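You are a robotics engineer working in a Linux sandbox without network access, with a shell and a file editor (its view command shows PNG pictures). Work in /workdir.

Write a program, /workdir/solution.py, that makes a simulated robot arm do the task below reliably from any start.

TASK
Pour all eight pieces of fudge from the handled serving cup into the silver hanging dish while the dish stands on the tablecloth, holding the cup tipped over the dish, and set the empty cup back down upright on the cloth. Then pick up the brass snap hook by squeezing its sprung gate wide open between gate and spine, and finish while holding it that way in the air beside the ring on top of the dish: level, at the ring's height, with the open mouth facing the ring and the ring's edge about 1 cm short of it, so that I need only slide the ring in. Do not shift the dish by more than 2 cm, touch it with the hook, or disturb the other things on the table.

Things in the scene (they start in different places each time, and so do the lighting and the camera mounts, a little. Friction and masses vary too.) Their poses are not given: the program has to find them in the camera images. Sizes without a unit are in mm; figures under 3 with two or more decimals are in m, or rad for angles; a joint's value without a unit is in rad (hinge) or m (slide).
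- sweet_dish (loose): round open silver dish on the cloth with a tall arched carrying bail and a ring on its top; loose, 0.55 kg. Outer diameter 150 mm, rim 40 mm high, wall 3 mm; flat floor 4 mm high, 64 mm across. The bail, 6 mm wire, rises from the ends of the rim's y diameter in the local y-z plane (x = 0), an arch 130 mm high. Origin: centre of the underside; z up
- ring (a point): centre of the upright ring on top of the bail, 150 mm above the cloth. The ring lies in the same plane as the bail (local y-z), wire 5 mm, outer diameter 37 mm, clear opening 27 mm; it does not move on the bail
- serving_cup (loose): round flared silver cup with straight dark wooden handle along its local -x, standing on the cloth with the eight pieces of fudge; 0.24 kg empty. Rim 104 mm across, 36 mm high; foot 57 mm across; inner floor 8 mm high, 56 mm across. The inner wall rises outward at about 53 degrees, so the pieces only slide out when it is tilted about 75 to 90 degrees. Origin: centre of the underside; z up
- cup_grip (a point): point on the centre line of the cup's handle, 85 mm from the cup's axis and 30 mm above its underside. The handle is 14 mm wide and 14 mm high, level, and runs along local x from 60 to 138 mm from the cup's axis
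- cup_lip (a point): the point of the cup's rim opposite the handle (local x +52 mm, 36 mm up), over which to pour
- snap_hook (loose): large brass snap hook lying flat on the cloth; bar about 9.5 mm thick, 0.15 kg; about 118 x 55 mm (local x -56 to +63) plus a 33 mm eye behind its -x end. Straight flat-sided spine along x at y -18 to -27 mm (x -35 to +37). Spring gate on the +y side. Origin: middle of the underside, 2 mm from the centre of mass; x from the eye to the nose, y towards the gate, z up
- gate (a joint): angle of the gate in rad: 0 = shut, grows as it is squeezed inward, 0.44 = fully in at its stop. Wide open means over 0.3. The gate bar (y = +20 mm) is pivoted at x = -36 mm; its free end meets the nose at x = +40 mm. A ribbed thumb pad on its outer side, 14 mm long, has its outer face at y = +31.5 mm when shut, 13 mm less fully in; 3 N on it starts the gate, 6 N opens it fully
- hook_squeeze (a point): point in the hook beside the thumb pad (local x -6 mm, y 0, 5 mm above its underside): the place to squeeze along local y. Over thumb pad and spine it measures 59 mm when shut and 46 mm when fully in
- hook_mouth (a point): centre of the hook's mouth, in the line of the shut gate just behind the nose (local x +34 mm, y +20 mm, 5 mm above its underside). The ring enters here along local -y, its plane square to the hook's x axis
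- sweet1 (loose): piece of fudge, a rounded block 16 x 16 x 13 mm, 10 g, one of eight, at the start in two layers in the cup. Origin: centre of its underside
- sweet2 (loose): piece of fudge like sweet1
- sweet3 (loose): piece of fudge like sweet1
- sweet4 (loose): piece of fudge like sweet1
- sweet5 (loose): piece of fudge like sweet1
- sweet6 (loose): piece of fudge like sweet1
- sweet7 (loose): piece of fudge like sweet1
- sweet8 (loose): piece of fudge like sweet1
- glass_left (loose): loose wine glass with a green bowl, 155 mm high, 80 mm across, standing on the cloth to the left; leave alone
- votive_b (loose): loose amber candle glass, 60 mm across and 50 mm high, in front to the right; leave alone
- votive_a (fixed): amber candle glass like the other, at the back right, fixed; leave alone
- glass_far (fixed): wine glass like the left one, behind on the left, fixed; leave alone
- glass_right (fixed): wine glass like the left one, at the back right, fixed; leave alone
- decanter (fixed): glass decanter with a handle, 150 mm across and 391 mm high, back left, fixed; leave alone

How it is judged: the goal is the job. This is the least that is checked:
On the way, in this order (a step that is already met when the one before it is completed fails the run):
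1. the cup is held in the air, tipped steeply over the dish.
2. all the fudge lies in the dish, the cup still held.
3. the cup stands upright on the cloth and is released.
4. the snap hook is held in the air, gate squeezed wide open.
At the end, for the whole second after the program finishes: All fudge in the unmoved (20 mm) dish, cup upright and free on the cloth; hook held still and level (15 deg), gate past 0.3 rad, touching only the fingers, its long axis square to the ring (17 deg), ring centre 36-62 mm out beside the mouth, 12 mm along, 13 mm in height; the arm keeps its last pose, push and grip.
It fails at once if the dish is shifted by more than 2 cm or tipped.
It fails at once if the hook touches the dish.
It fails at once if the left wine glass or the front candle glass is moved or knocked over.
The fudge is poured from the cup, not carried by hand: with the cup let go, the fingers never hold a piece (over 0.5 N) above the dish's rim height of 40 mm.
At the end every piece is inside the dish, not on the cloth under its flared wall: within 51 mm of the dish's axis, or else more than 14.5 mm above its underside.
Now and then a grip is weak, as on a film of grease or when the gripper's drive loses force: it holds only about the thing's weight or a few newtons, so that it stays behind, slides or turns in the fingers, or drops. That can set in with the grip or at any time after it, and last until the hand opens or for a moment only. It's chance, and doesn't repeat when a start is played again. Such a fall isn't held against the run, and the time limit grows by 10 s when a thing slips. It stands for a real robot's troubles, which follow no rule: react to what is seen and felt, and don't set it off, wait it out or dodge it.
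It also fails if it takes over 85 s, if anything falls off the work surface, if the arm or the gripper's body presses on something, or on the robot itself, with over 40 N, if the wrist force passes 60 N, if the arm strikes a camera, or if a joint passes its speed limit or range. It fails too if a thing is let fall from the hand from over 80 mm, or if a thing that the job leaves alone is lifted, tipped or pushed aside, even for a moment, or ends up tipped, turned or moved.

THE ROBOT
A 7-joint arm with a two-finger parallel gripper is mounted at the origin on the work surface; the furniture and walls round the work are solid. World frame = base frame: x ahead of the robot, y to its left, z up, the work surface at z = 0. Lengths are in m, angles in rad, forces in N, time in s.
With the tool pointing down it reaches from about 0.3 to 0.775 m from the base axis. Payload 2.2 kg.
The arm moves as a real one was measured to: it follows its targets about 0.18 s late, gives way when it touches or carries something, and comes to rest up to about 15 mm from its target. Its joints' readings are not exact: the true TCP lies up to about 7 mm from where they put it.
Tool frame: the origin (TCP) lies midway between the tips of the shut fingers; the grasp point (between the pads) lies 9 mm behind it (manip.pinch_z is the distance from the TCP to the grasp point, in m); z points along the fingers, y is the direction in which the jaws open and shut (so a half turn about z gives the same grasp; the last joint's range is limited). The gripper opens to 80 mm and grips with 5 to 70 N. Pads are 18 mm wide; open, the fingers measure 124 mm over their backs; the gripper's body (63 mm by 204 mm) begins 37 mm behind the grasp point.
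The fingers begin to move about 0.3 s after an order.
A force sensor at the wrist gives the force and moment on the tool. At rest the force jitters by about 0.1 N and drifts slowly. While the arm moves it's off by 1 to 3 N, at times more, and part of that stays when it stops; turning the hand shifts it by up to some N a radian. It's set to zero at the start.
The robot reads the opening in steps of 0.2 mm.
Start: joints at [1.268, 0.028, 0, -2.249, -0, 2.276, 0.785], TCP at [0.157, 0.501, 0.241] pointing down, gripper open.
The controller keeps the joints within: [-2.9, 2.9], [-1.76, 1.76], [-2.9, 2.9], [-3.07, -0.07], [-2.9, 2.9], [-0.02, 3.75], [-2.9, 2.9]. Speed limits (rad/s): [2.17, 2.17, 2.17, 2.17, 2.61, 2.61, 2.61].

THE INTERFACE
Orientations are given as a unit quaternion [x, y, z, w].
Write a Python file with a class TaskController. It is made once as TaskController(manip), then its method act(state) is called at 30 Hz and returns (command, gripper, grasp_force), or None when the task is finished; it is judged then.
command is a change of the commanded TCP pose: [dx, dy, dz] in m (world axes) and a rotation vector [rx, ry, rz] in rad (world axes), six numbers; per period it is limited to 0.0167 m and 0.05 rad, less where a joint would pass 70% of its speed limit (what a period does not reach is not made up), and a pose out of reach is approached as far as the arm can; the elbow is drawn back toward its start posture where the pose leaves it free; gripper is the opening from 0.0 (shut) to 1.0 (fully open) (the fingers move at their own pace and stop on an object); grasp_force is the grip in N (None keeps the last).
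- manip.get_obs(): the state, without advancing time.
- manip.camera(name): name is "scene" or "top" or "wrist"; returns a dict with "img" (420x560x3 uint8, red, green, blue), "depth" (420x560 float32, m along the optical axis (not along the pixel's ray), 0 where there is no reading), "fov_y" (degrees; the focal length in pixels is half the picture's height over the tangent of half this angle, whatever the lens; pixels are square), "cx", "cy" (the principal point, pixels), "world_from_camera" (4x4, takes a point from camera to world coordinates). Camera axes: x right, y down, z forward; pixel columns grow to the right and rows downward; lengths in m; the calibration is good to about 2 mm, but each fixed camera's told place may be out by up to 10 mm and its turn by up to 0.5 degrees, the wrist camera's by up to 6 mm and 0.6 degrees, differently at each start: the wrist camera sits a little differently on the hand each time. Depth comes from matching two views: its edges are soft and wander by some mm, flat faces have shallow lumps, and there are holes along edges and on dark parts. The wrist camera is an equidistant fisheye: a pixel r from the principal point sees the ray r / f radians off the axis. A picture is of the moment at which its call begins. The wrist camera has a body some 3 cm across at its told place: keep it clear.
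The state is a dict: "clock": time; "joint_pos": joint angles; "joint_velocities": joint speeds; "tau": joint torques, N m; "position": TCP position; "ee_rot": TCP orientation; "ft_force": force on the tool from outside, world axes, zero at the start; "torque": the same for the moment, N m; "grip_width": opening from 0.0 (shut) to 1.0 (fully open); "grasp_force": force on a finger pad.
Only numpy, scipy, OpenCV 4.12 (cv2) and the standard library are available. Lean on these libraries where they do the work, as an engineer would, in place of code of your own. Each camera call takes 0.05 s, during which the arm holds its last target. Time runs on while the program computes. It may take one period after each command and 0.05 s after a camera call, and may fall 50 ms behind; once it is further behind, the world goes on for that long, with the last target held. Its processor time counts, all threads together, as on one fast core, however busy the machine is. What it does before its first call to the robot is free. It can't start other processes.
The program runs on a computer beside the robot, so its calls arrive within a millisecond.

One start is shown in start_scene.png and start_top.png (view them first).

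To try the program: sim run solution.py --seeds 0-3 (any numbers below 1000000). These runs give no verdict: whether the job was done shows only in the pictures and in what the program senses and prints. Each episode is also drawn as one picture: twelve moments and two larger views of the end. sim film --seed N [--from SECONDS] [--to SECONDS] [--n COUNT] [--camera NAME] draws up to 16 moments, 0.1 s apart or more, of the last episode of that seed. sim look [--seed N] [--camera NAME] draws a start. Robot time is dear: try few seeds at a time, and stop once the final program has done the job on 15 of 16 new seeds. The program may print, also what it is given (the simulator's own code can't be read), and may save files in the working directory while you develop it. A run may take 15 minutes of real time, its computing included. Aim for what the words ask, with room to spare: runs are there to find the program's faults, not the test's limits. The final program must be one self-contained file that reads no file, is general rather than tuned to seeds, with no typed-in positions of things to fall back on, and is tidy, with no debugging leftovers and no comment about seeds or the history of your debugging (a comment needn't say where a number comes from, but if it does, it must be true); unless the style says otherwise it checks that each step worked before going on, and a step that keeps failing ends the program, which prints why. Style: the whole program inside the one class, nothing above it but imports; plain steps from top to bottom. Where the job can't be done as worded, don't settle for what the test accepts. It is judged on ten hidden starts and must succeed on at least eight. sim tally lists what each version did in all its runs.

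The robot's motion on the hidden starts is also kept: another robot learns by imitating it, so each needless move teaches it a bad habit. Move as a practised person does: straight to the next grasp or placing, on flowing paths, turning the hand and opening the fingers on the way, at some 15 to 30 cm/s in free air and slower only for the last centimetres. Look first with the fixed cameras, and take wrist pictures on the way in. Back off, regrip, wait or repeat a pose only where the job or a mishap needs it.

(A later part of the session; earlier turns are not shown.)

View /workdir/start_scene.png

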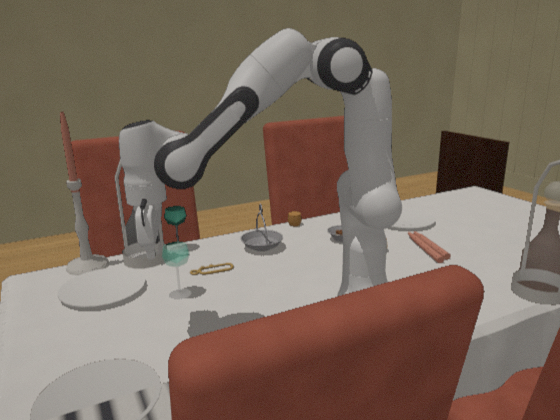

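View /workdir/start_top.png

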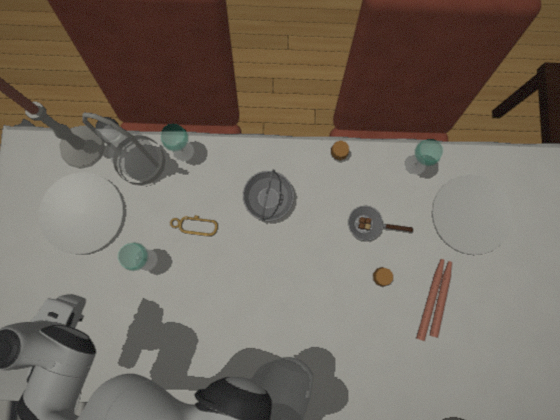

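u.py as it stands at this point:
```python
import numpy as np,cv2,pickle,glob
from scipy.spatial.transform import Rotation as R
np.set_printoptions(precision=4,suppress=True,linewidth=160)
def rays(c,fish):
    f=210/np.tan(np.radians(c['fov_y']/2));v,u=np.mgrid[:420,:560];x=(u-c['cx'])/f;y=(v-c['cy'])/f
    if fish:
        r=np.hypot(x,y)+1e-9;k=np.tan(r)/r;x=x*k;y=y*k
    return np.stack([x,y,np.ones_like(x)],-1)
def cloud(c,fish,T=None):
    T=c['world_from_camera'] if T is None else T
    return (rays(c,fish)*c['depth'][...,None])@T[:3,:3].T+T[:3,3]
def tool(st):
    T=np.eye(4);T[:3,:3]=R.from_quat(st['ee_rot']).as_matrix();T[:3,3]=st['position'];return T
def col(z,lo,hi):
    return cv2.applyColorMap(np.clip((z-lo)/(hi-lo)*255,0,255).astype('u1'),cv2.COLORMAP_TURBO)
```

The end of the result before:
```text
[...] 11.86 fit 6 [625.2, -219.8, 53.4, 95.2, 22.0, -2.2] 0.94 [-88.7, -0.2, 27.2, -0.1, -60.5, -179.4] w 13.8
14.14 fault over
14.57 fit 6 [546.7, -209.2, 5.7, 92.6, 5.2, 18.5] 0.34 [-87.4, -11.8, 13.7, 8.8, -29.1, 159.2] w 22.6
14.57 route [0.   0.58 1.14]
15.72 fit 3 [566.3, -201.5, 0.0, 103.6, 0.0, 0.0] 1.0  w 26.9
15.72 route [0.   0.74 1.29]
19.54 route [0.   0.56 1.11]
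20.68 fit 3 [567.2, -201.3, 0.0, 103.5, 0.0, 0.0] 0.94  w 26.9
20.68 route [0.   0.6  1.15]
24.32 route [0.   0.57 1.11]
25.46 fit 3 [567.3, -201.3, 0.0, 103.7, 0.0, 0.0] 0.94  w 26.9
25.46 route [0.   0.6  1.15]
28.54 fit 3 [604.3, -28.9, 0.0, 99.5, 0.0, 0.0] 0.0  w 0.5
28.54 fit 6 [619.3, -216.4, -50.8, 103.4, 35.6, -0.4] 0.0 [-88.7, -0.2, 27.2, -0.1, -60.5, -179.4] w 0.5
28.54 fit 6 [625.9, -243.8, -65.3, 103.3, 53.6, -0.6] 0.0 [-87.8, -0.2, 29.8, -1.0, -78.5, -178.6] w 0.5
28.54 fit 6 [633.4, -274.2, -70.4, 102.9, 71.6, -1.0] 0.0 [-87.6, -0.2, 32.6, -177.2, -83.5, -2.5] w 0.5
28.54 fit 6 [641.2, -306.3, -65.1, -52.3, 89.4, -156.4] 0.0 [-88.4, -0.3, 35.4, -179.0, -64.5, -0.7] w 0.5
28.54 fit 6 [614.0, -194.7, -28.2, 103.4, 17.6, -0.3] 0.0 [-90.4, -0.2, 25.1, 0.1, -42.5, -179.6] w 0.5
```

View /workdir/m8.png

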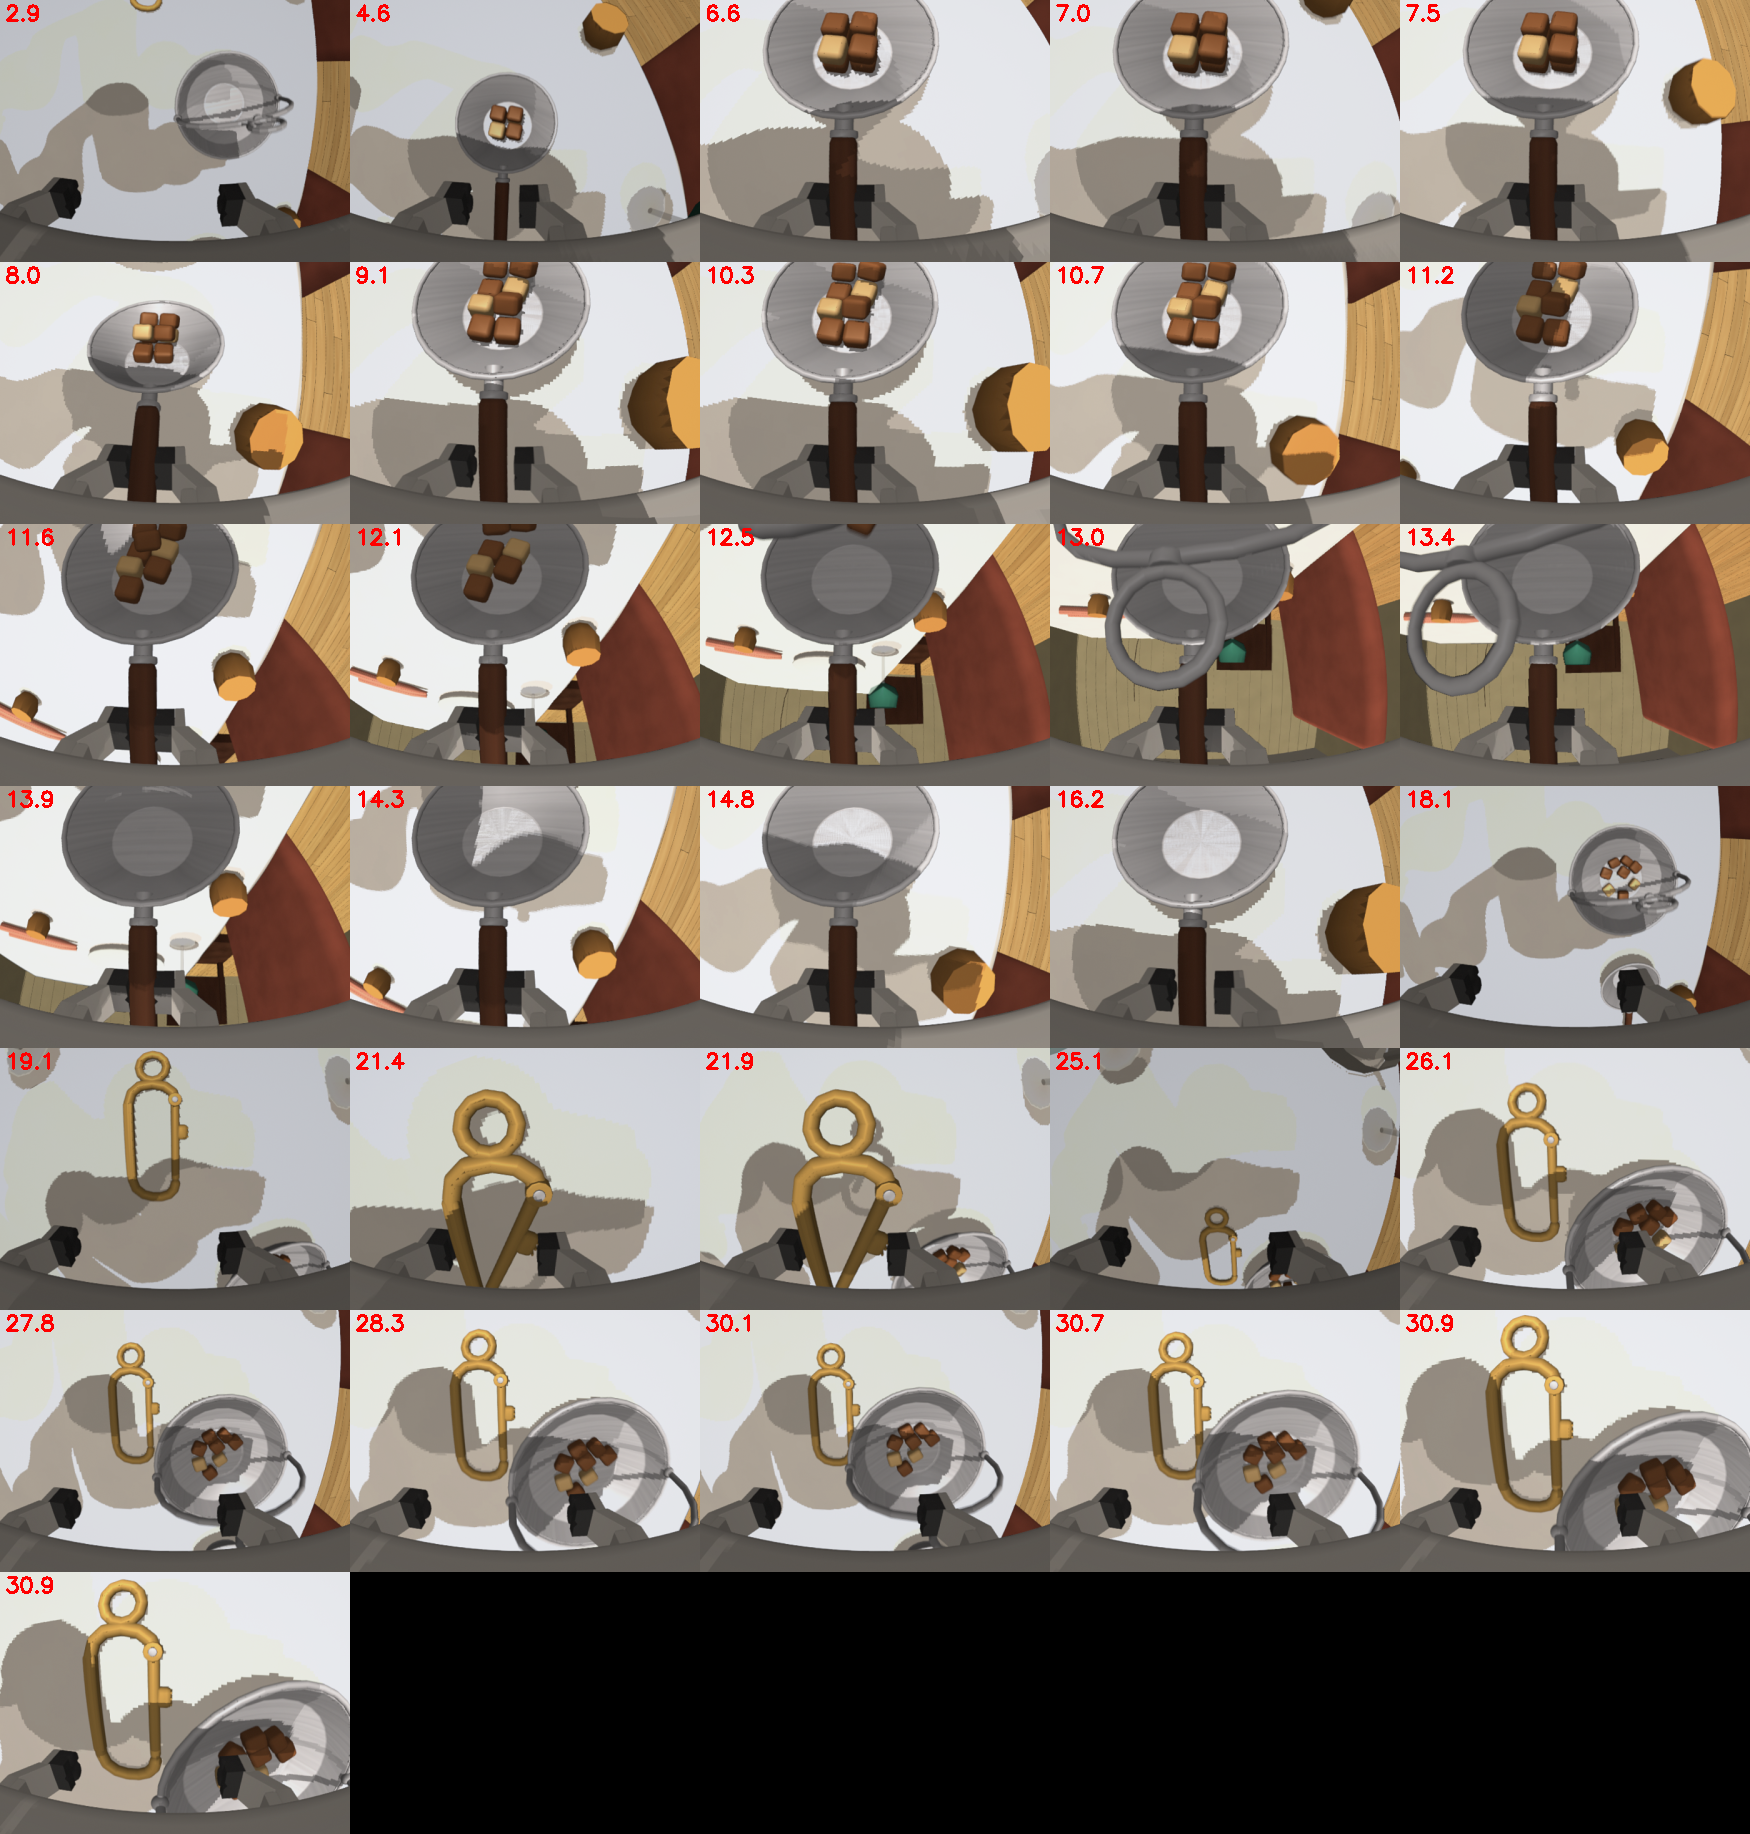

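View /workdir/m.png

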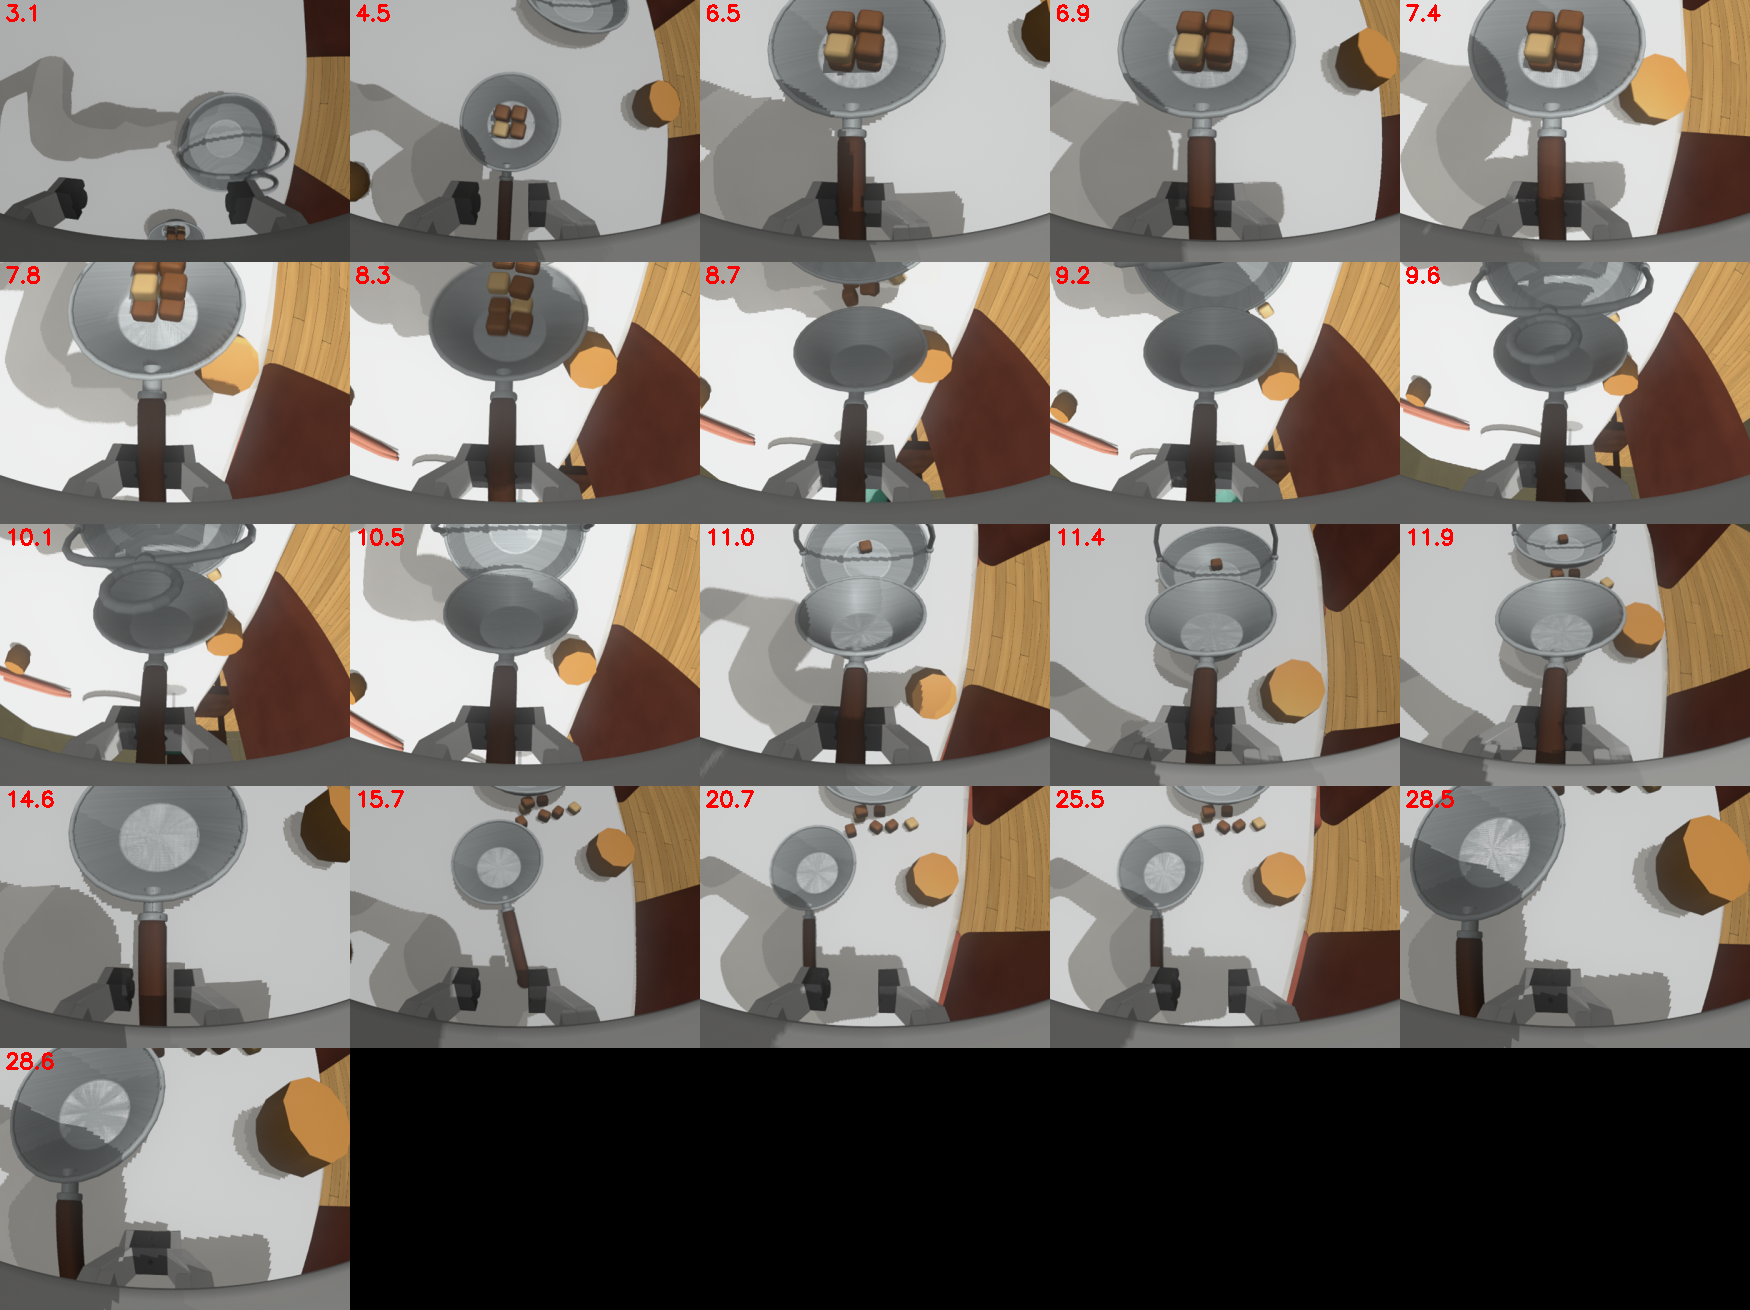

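```bash
cd /workdir; cat > js.py <<'E'
import sys
from u import *
for f in sys.argv[1:]:
 pics,log,notes=pickle.load(open(f,'rb'));print(f)
 for st,aim,lag,v,push,c in log[::6]:
  sh=abs(st['joint_velocities'])/[2.17,2.17,2.17,2.17,2.61,2.61,2.61]
  if 6<st['clock']<16: print('%.2f'%st['clock'],st['joint_pos'].round(2),sh.argmax()+1,sh.max().round(2),(push[:3]*1000).round(),np.degrees(push[3:]).round(),((lag-v)[:3]*1000).round())
E
python3 js.py data/run_17992238893.pkl data/run_17992235870.pkl
python3 - <<'E'
import numpy as np
from scipy.spatial import cKDTree
def rev(p):
    p=np.array(p,float);t=np.linspace(0,len(p)-1,40*len(p));r=np.interp(t,range(len(p)),p[:,0]);z=np.interp(t,range(len(p)),p[:,1]);a=np.linspace(0,6.283,240)[:,None]
    return np.stack([r*np.cos(a),r*np.sin(a),z+0*a],-1).reshape(-1,3)
D=cKDTree(rev([(32.5,4),(60,20),(73,41),(74.5,43),(76,41)]));C=rev([(20,0),(28.5,0),(30,4),(53,35),(52,39)])[::3]-[52,0,36]
for th,s in((10,90),(15,80),(36,50),(36,42),(45,40),(58,40),(78,42),(97,49)):
    c,n=np.cos(np.radians(th)),np.sin(np.radians(th));Q=np.c_[C[:,0]*c+C[:,2]*n-s,C[:,1]-5,-C[:,0]*n+C[:,2]*c]
    print(th,s,[(h,round(D.query(Q+[0,0,h],distance_upper_bound=25)[0].min(),1)) for h in range(44,90,5)])
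E
```

```text
data/run_17992238893.pkl
6.06 [-0.56  0.78 -0.07 -1.69  0.47  2.15 -1.74] 3 0.05 [ 3. -4. -3.] [-2.  1. -0.] [-1.  0.  0.]
6.26 [-0.58  0.78 -0.05 -1.69  0.45  2.15 -1.73] 3 0.04 [ 2. -4. -2.] [-2.  1. -0.] [-1.  0.  3.]
6.46 [-0.59  0.76 -0.04 -1.69  0.43  2.15 -1.71] 2 0.05 [ 1. -2.  4.] [-2.  1. -0.] [-3.  4.  8.]
6.71 [-0.6   0.73 -0.01 -1.69  0.4   2.14 -1.69] 3 0.07 [-1.  1.  6.] [-2.  2. -0.] [1. 4. 2.]
6.91 [-0.59  0.73  0.02 -1.64  0.36  2.1  -1.65] 4 0.19 [3. 1. 4.] [-2.  2. -0.] [ 7. -2. -7.]
7.16 [-0.53  0.78  0.04 -1.51  0.29  2.07 -1.58] 4 0.28 [ 6. -2. -2.] [-2.  2. -0.] [ 3. -4. -6.]
7.36 [-0.48  0.83  0.04 -1.41  0.24  2.06 -1.52] 1 0.11 [ 5. -4. -2.] [-2.  2. -1.] [-3. -3.  4.]
7.61 [-0.42  0.8   0.02 -1.43  0.16  2.12 -1.44] 6 0.25 [ 1. -3.  3.] [-3.  2. -1.] [-11.   8.   9.]
7.81 [-0.3   0.68 -0.04 -1.59  0.02  2.27 -1.29] 4 0.44 [-12.   4.   9.] [-4.  1. -1.] [-15.   4.   3.]
8.06 [-0.12  0.53 -0.15 -1.8  -0.2   2.39 -1.06] 5 0.41 [-19.   1.   7.] [-4.  1. -1.] [-4. -4. -3.]
8.26 [ 0.    0.47 -0.24 -1.9  -0.41  2.45 -0.85] 7 0.39 [-16.   1.   6.] [-3.  0. -1.] [6. 1. 0.]
8.51 [ 0.12  0.44 -0.3  -1.95 -0.55  2.45 -0.67] 1 0.07 [-12.  -0.   7.] [-3.  0. -1.] [ 5. -4.  2.]
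8.71 [ 0.14  0.42 -0.31 -1.96 -0.58  2.44 -0.64] 5 0.15 [-9. -0.  7.] [-4.  1. -1.] [ 2.  4. -1.]
8.96 [ 0.19  0.4  -0.31 -1.96 -0.6   2.39 -0.58] 5 0.27 [-8.  1.  7.] [-3.  1. -1.] [ 2. -2.  1.]
9.16 [ 0.17  0.38 -0.28 -1.96 -0.51  2.36 -0.64] 2 0.05 [-5.  1.  8.] [-3.  1.  0.] [ 4.  4. -1.]
9.41 [ 0.21  0.37 -0.27 -1.97 -0.59  2.32 -0.59] 5 0.31 [-3.  3.  6.] [-4.  1.  0.] [ 1.  3. -3.]
9.61 [ 0.29  0.37 -0.28 -1.98 -0.73  2.27 -0.43] 7 0.26 [-3. -0.  4.] [-4.  1. -1.] [ 1. -8. -2.]
9.86 [ 0.33  0.38 -0.3  -1.99 -0.8   2.25 -0.34] 3 0.04 [-2. -5.  4.] [-4.  1. -1.] [ 2. -5. -1.]
10.06 [ 0.28  0.38 -0.3  -1.99 -0.71  2.31 -0.42] 7 0.42 [ 0. -7.  5.] [-2.  1.  0.] [ 4. -1.  5.]
10.31 [ 0.11  0.38 -0.25 -1.96 -0.42  2.38 -0.75] 7 0.55 [ 4. -3.  8.] [-2.  0.  1.] [5. 9. 2.]
10.51 [-0.04  0.39 -0.16 -1.92 -0.16  2.37 -1.02] 7 0.48 [9. 1. 5.] [-1.  0.  2.] [ 6.  1. -7.]
10.76 [-0.2   0.47 -0.07 -1.8   0.07  2.24 -1.26] 5 0.36 [13.  2.  1.] [-1.  1.  2.] [ 6. -1. -4.]
10.96 [-0.35  0.61  0.01 -1.6   0.24  2.04 -1.42] 4 0.56 [18. -3. -2.] [ 0. -0.  2.] [ 4. -6. -4.]
11.21 [-0.5   0.83  0.08 -1.31  0.37  1.79 -1.54] 4 0.55 [20. -3. -2.] [ 1. -1.  2.] [2. 0. 2.]
11.41 [-0.57  1.01  0.12 -1.08  0.41  1.6  -1.55] 4 0.51 [ 21. -16.   2.] [ 4. -2.  2.] [ -1. -24.   7.]
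11.66 [-0.62  1.09  0.13 -0.94  0.41  1.56 -1.56] 1 0.1 [ 11. -25.   4.] [ 7. -2.  1.] [-24.  -9.  -2.]
11.86 [-0.65  1.01  0.12 -1.05  0.41  1.63 -1.59] 4 0.45 [-25. -25.  -3.] [ 6. -1. -0.] [-58.  -4.  -9.]
12.11 [-0.65  0.84  0.08 -1.31  0.4   1.8  -1.61] 4 0.52 [-25. -25. -11.] [ 3.  1. -2.] [-65.  -4. -13.]
12.31 [-0.64  0.75  0.06 -1.49  0.37  1.91 -1.61] 4 0.23 [-25. -25. -16.] [ 0.  1. -3.] [-51. -11.  -2.]
12.51 [-0.62  0.73  0.06 -1.55  0.35  1.98 -1.59] 6 0.11 [-25. -25. -15.] [-2.  1. -5.] [-50. -16.   2.]
12.71 [-0.62  0.73  0.06 -1.58  0.35  2.02 -1.58] 6 0.06 [-25. -25. -13.] [-2.  1. -5.] [-48. -15.   1.]
12.91 [-0.62  0.73  0.06 -1.59  0.34  2.05 -1.58] 6 0.04 [-25. -25. -14.] [-2.  0. -5.] [-46. -15.  -5.]
13.11 [-0.62  0.74  0.06 -1.6   0.34  2.07 -1.58] 2 0.07 [-25. -25. -20.] [-2.  0. -5.] [-45. -15.  -7.]
13.31 [-0.63  0.78  0.07 -1.6   0.34  2.1  -1.58] 2 0.08 [-25. -25. -22.] [-2.  0. -5.] [-43. -18.  -0.]
13.51 [-0.63  0.8   0.08 -1.6   0.34  2.13 -1.58] 2 0.04 [-25. -25. -21.] [-2. -0. -5.] [-42. -19.   2.]
13.71 [-0.64  0.82  0.09 -1.6   0.33  2.15 -1.58] 2 0.03 [-25. -25. -20.] [-2. -1. -4.] [-41. -19.   0.]
13.91 [-0.65  0.83  0.1  -1.6   0.32  2.16 -1.58] 3 0.02 [-25. -25. -20.] [-2. -1. -4.] [-41. -19.  -0.]
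14.11 [-0.66  0.83  0.11 -1.6   0.32  2.16 -1.58] 3 0.02 [-25. -25. -20.] [-1. -1. -3.] [-41. -20.  -1.]
14.31 [-0.66  0.83  0.12 -1.6   0.31  2.16 -1.59] 3 0.01 [-25. -25. -20.] [-1. -1. -3.] [-41. -20.  -2.]
14.51 [-0.67  0.83  0.12 -1.6   0.31  2.16 -1.59] 3 0.01 [-25. -25. -20.] [-1. -1. -3.] [-41. -20.  -2.]
14.76 [-0.67  0.83  0.13 -1.6   0.31  2.16 -1.59] 3 0.01 [-25. -25. -21.] [-2. -1. -3.] [-39. -19.   0.]
14.96 [-0.67  0.84  0.14 -1.58  0.3   2.16 -1.58] 4 0.08 [-25. -25. -20.] [-2. -1. -4.] [-39. -18.   1.]
15.16 [-0.65  0.84  0.15 -1.54  0.3   2.13 -1.55] 4 0.12 [-25. -25. -20.] [-2. -0. -4.] [-40. -20.  -0.]
15.36 [-0.64  0.83  0.15 -1.49  0.29  2.08 -1.51] 6 0.08 [-25. -25. -19.] [-2.  0. -5.] [-46. -22.   5.]
15.56 [-0.66  0.78  0.15 -1.49  0.28  2.02 -1.5 ] 2 0.2 [-25. -25. -13.] [-2.  0. -5.] [-51. -19.   7.]
15.81 [-0.71  0.67  0.14 -1.51  0.28  1.93 -1.5 ] 2 0.13 [-25. -25. -16.] [-2.  1. -5.] [-49. -10. -12.]
data/run_17992235870.pkl
6.11 [-0.63  0.64 -0.09 -1.97  0.73  2.4  -1.57] 3 0.05 [ 3. -5. -4.] [-2.  1.  0.] [-1.  1. -0.]
6.31 [-0.65  0.64 -0.07 -1.97  0.71  2.41 -1.55] 3 0.05 [ 2. -4. -4.] [-2.  1.  0.] [-1.  1.  0.]
6.51 [-0.67  0.64 -0.05 -1.97  0.69  2.41 -1.54] 5 0.05 [ 1. -3. -3.] [-2.  1. -0.] [-1.  1.  3.]
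6.71 [-0.69  0.63 -0.03 -1.97  0.66  2.41 -1.51] 7 0.06 [ 0. -2.  2.] [-2.  1. -1.] [-2.  3.  9.]
6.96 [-0.7   0.59 -0.01 -1.98  0.63  2.41 -1.48] 2 0.09 [-3.  4.  9.] [-2.  1. -0.] [-3.  8.  5.]
7.16 [-0.69  0.56  0.03 -1.99  0.58  2.4  -1.46] 5 0.13 [-4.  7. 10.] [-1.  1. -0.] [-2.  3. -0.]
7.41 [-0.63  0.54  0.06 -1.99  0.49  2.4  -1.4 ] 1 0.15 [-4.  6. 10.] [-2.  2. -0.] [ 0. -5. -0.]
7.61 [-0.56  0.52  0.07 -1.99  0.4   2.4  -1.32] 7 0.18 [-3.  2. 10.] [-2.  1. -1.] [ 3. -7.  0.]
7.86 [-0.47  0.49  0.06 -1.99  0.28  2.42 -1.18] 7 0.27 [-3. -3. 10.] [-3.  1. -1.] [-2. -2.  0.]
8.06 [-0.36  0.45 -0.   -2.    0.1   2.43 -0.98] 7 0.54 [-5. -0. 11.] [-3.  1. -1.] [-3.  7.  2.]
8.26 [-0.19  0.39 -0.08 -2.03 -0.15  2.43 -0.7 ] 7 0.49 [-8.  2. 11.] [-3.  0. -1.] [-6. -3. -1.]
8.51 [-0.05  0.36 -0.15 -2.05 -0.37  2.36 -0.46] 5 0.34 [-10.  -4.  10.] [-3.  1. -2.] [ 3. -4.  0.]
8.71 [ 0.04  0.35 -0.18 -2.03 -0.52  2.24 -0.3 ] 7 0.25 [-3. -4. 11.] [-3.  0. -2.] [11. -1.  0.]
8.96 [ 0.14  0.38 -0.2  -1.97 -0.63  2.11 -0.18] 6 0.18 [ 5. -6.  8.] [-4.  0. -1.] [ 7. -2. -4.]
9.16 [ 0.2   0.43 -0.21 -1.9  -0.7   2.   -0.12] 6 0.21 [ 9. -6.  6.] [-5.  1. -1.] [ 4.  2. -1.]
9.41 [ 0.28  0.5  -0.23 -1.82 -0.75  1.88 -0.07] 6 0.14 [10. -4.  7.] [-5.  0. -1.] [-0.  1.  2.]
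9.61 [ 0.34  0.55 -0.25 -1.77 -0.8   1.78 -0.04] 6 0.22 [10. -3.  8.] [-5.  0. -1.] [ 0.  3. -1.]
9.81 [ 0.41  0.63 -0.27 -1.69 -0.84  1.66 -0.02] 6 0.21 [11. -1.  7.] [-5.  0. -1.] [1. 1. 1.]
10.06 [ 0.48  0.73 -0.3  -1.61 -0.86  1.55 -0.01] 2 0.13 [10. -2.  9.] [-5.  0. -1.] [-1. -2.  3.]
10.26 [ 0.51  0.76 -0.33 -1.58 -0.86  1.54 -0.01] 3 0.04 [ 8. -3. 11.] [-5.  0. -1.] [-4.  0.  2.]
10.51 [ 0.51  0.76 -0.34 -1.58 -0.86  1.54 -0.01] 1 0.01 [ 4. -0. 10.] [-4.  1. -1.] [-5.  2. -2.]
10.71 [ 0.5   0.73 -0.35 -1.61 -0.83  1.61 -0.01] 6 0.3 [-2. -3. 10.] [-2.  1. -0.] [-11.  -7.   2.]
10.91 [ 0.43  0.61 -0.36 -1.72 -0.76  1.8  -0.06] 6 0.36 [-12.  -3.  10.] [-0.  2.  0.] [-11.   7.  -4.]
11.16 [ 0.32  0.46 -0.35 -1.88 -0.66  2.02 -0.15] 6 0.37 [-16.   5.   5.] [-0.  2.  1.] [-2.  8. -7.]
11.36 [ 0.23  0.4  -0.34 -1.99 -0.53  2.21 -0.27] 6 0.33 [-14.   6.   5.] [-0.  1.  2.] [ 5. -1.  3.]
11.61 [ 0.06  0.37 -0.28 -2.05 -0.29  2.38 -0.51] 7 0.42 [-10.   7.   7.] [-0.  0.  2.] [6. 3. 2.]
11.81 [-0.1   0.38 -0.19 -2.07 -0.01  2.44 -0.8 ] 7 0.64 [-5.  5.  7.] [-0. -0.  2.] [ 7. -7. -4.]
12.06 [-0.36  0.45 -0.06 -2.04  0.33  2.44 -1.2 ] 7 0.42 [ 3. -1.  2.] [-0. -1.  2.] [12. -1. -3.]
12.26 [-0.5   0.52 -0.   -1.99  0.43  2.42 -1.35] 1 0.24 [10.  1.  3.] [ 0. -1.  2.] [6. 3. 4.]
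12.46 [-0.59  0.55  0.02 -1.98  0.5   2.41 -1.41] 1 0.21 [10.  1.  5.] [ 1. -1.  1.] [-3. -2. -0.]
12.71 [-0.69  0.57  0.04 -1.98  0.56  2.39 -1.45] 1 0.17 [8. 2. 4.] [ 1. -1.  1.] [-3.  3. -2.]
12.91 [-0.76  0.59  0.05 -1.98  0.6   2.39 -1.47] 1 0.11 [7. 5. 3.] [ 1. -1.  1.] [-1.  4. -1.]
13.11 [-0.79  0.61  0.07 -1.98  0.6   2.4  -1.48] 6 0.06 [6. 6. 2.] [ 0. -1.  1.] [-2. -1. -1.]
13.31 [-0.79  0.63  0.09 -1.98  0.6   2.44 -1.48] 6 0.06 [3. 4. 1.] [-0. -1.  1.] [-4. -5. -0.]
13.51 [-0.81  0.64  0.1  -1.99  0.6   2.45 -1.48] 1 0.04 [1. 1. 2.] [-0. -1.  1.] [-3. -3.  1.]
13.71 [-0.83  0.64  0.11 -1.99  0.6   2.46 -1.48] 1 0.03 [-0. -0.  2.] [-0. -1.  1.] [-2. -0. -0.]
13.91 [-0.83  0.64  0.12 -1.99  0.6   2.46 -1.48] 3 0.02 [-0. -0.  2.] [-0. -1.  1.] [-2. -0. -1.]
14.11 [-0.84  0.64  0.13 -1.99  0.6   2.46 -1.48] 3 0.03 [-0. -0.  2.] [-0. -1.  1.] [-3. -1. -2.]
14.36 [-0.86  0.64  0.14 -1.99  0.59  2.46 -1.48] 5 0.02 [-3. -1.  1.] [-1. -0.  1.] [-3. -0.  2.]
14.56 [-0.86  0.61  0.15 -1.99  0.58  2.45 -1.48] 2 0.13 [-5.  1.  4.] [-1.  0.  1.] [-5.  4.  5.]
14.76 [-0.87  0.54  0.15 -2.01  0.56  2.4  -1.45] 2 0.17 [-9.  4.  5.] [-1.  1.  0.] [-3.  6. -2.]
14.96 [-0.85  0.46  0.17 -2.05  0.49  2.39 -1.39] 2 0.19 [-9.  9.  3.] [-2.  2. -0.] [-1.  5. -2.]
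15.16 [-0.77  0.37  0.18 -2.1   0.39  2.39 -1.3 ] 2 0.23 [-11.   9.   2.] [-2.  2. -0.] [-4. -2. -1.]
15.36 [-0.67  0.27  0.19 -2.16  0.26  2.39 -1.19] 5 0.27 [-14.   6.   0.] [-3.  1. -1.] [-4. -6. -3.]
15.56 [-0.56  0.18  0.21 -2.21  0.12  2.39 -1.07] 5 0.25 [-16.   1.  -2.] [-3.  1. -1.] [-1. -6. -3.]
15.76 [-0.47  0.13  0.24 -2.23  0.01  2.37 -0.96] 1 0.2 [-16.  -3.  -3.] [-2.  1. -1.] [ 1. -6. -1.]
15.96 [-0.39  0.1   0.26 -2.23 -0.05  2.33 -0.87] 7 0.17 [-14.  -6.  -3.] [-2.  1. -1.] [ 3. -4. -0.]
10 90 [(44, np.float64(13.4)), (49, np.float64(15.0)), (54, np.float64(17.8)), (59, np.float64(21.0)), (64, np.float64(24.6)), (69, np.float64(inf)), (74, np.float64(inf)), (79, np.float64(inf)), (84, np.float64(inf)), (89, np.float64(inf))]
15 80 [(44, np.float64(3.9)), (49, np.float64(6.9)), (54, np.float64(10.8)), (59, np.float64(14.6)), (64, np.float64(18.6)), (69, np.float64(22.5)), (74, np.float64(inf)), (79, np.float64(inf)), (84, np.float64(inf)), (89, np.float64(inf))]
36 50 [(44, np.float64(0.2)), (49, np.float64(0.1)), (54, np.float64(1.9)), (59, np.float64(6.6)), (64, np.float64(11.4)), (69, np.float64(16.1)), (74, np.float64(20.9)), (79, np.float64(inf)), (84, np.float64(inf)), (89, np.float64(inf))]
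36 42 [(44, np.float64(0.2)), (49, np.float64(0.2)), (54, np.float64(0.1)), (59, np.float64(4.2)), (64, np.float64(9.0)), (69, np.float64(13.2)), (74, np.float64(17.5)), (79, np.float64(22.1)), (84, np.float64(inf)), (89, np.float64(inf))]
45 40 [(44, np.float64(0.1)), (49, np.float64(0.1)), (54, np.float64(4.5)), (59, np.float64(9.4)), (64, np.float64(14.3)), (69, np.float64(18.8)), (74, np.float64(23.5)), (79, np.float64(inf)), (84, np.float64(inf)), (89, np.float64(inf))]
58 40 [(44, np.float64(2.4)), (49, np.float64(7.4)), (54, np.float64(12.3)), (59, np.float64(17.3)), (64, np.float64(22.3)), (69, np.float64(inf)), (74, np.float64(inf)), (79, np.float64(inf)), (84, np.float64(inf)), (89, np.float64(inf))]
78 42 [(44, np.float64(12.9)), (49, np.float64(17.5)), (54, np.float64(22.0)), (59, np.float64(inf)), (64, np.float64(inf)), (69, np.float64(inf)), (74, np.float64(inf)), (79, np.float64(inf)), (84, np.float64(inf)), (89, np.float64(inf))]
97 49 [(44, np.float64(16.6)), (49, np.float64(20.1)), (54, np.float64(23.4)), (59, np.float64(inf)), (64, np.float64(inf)), (69, np.float64(inf)), (74, np.float64(inf)), (79, np.float64(inf)), (84, np.float64(inf)), (89, np.float64(inf))]
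```

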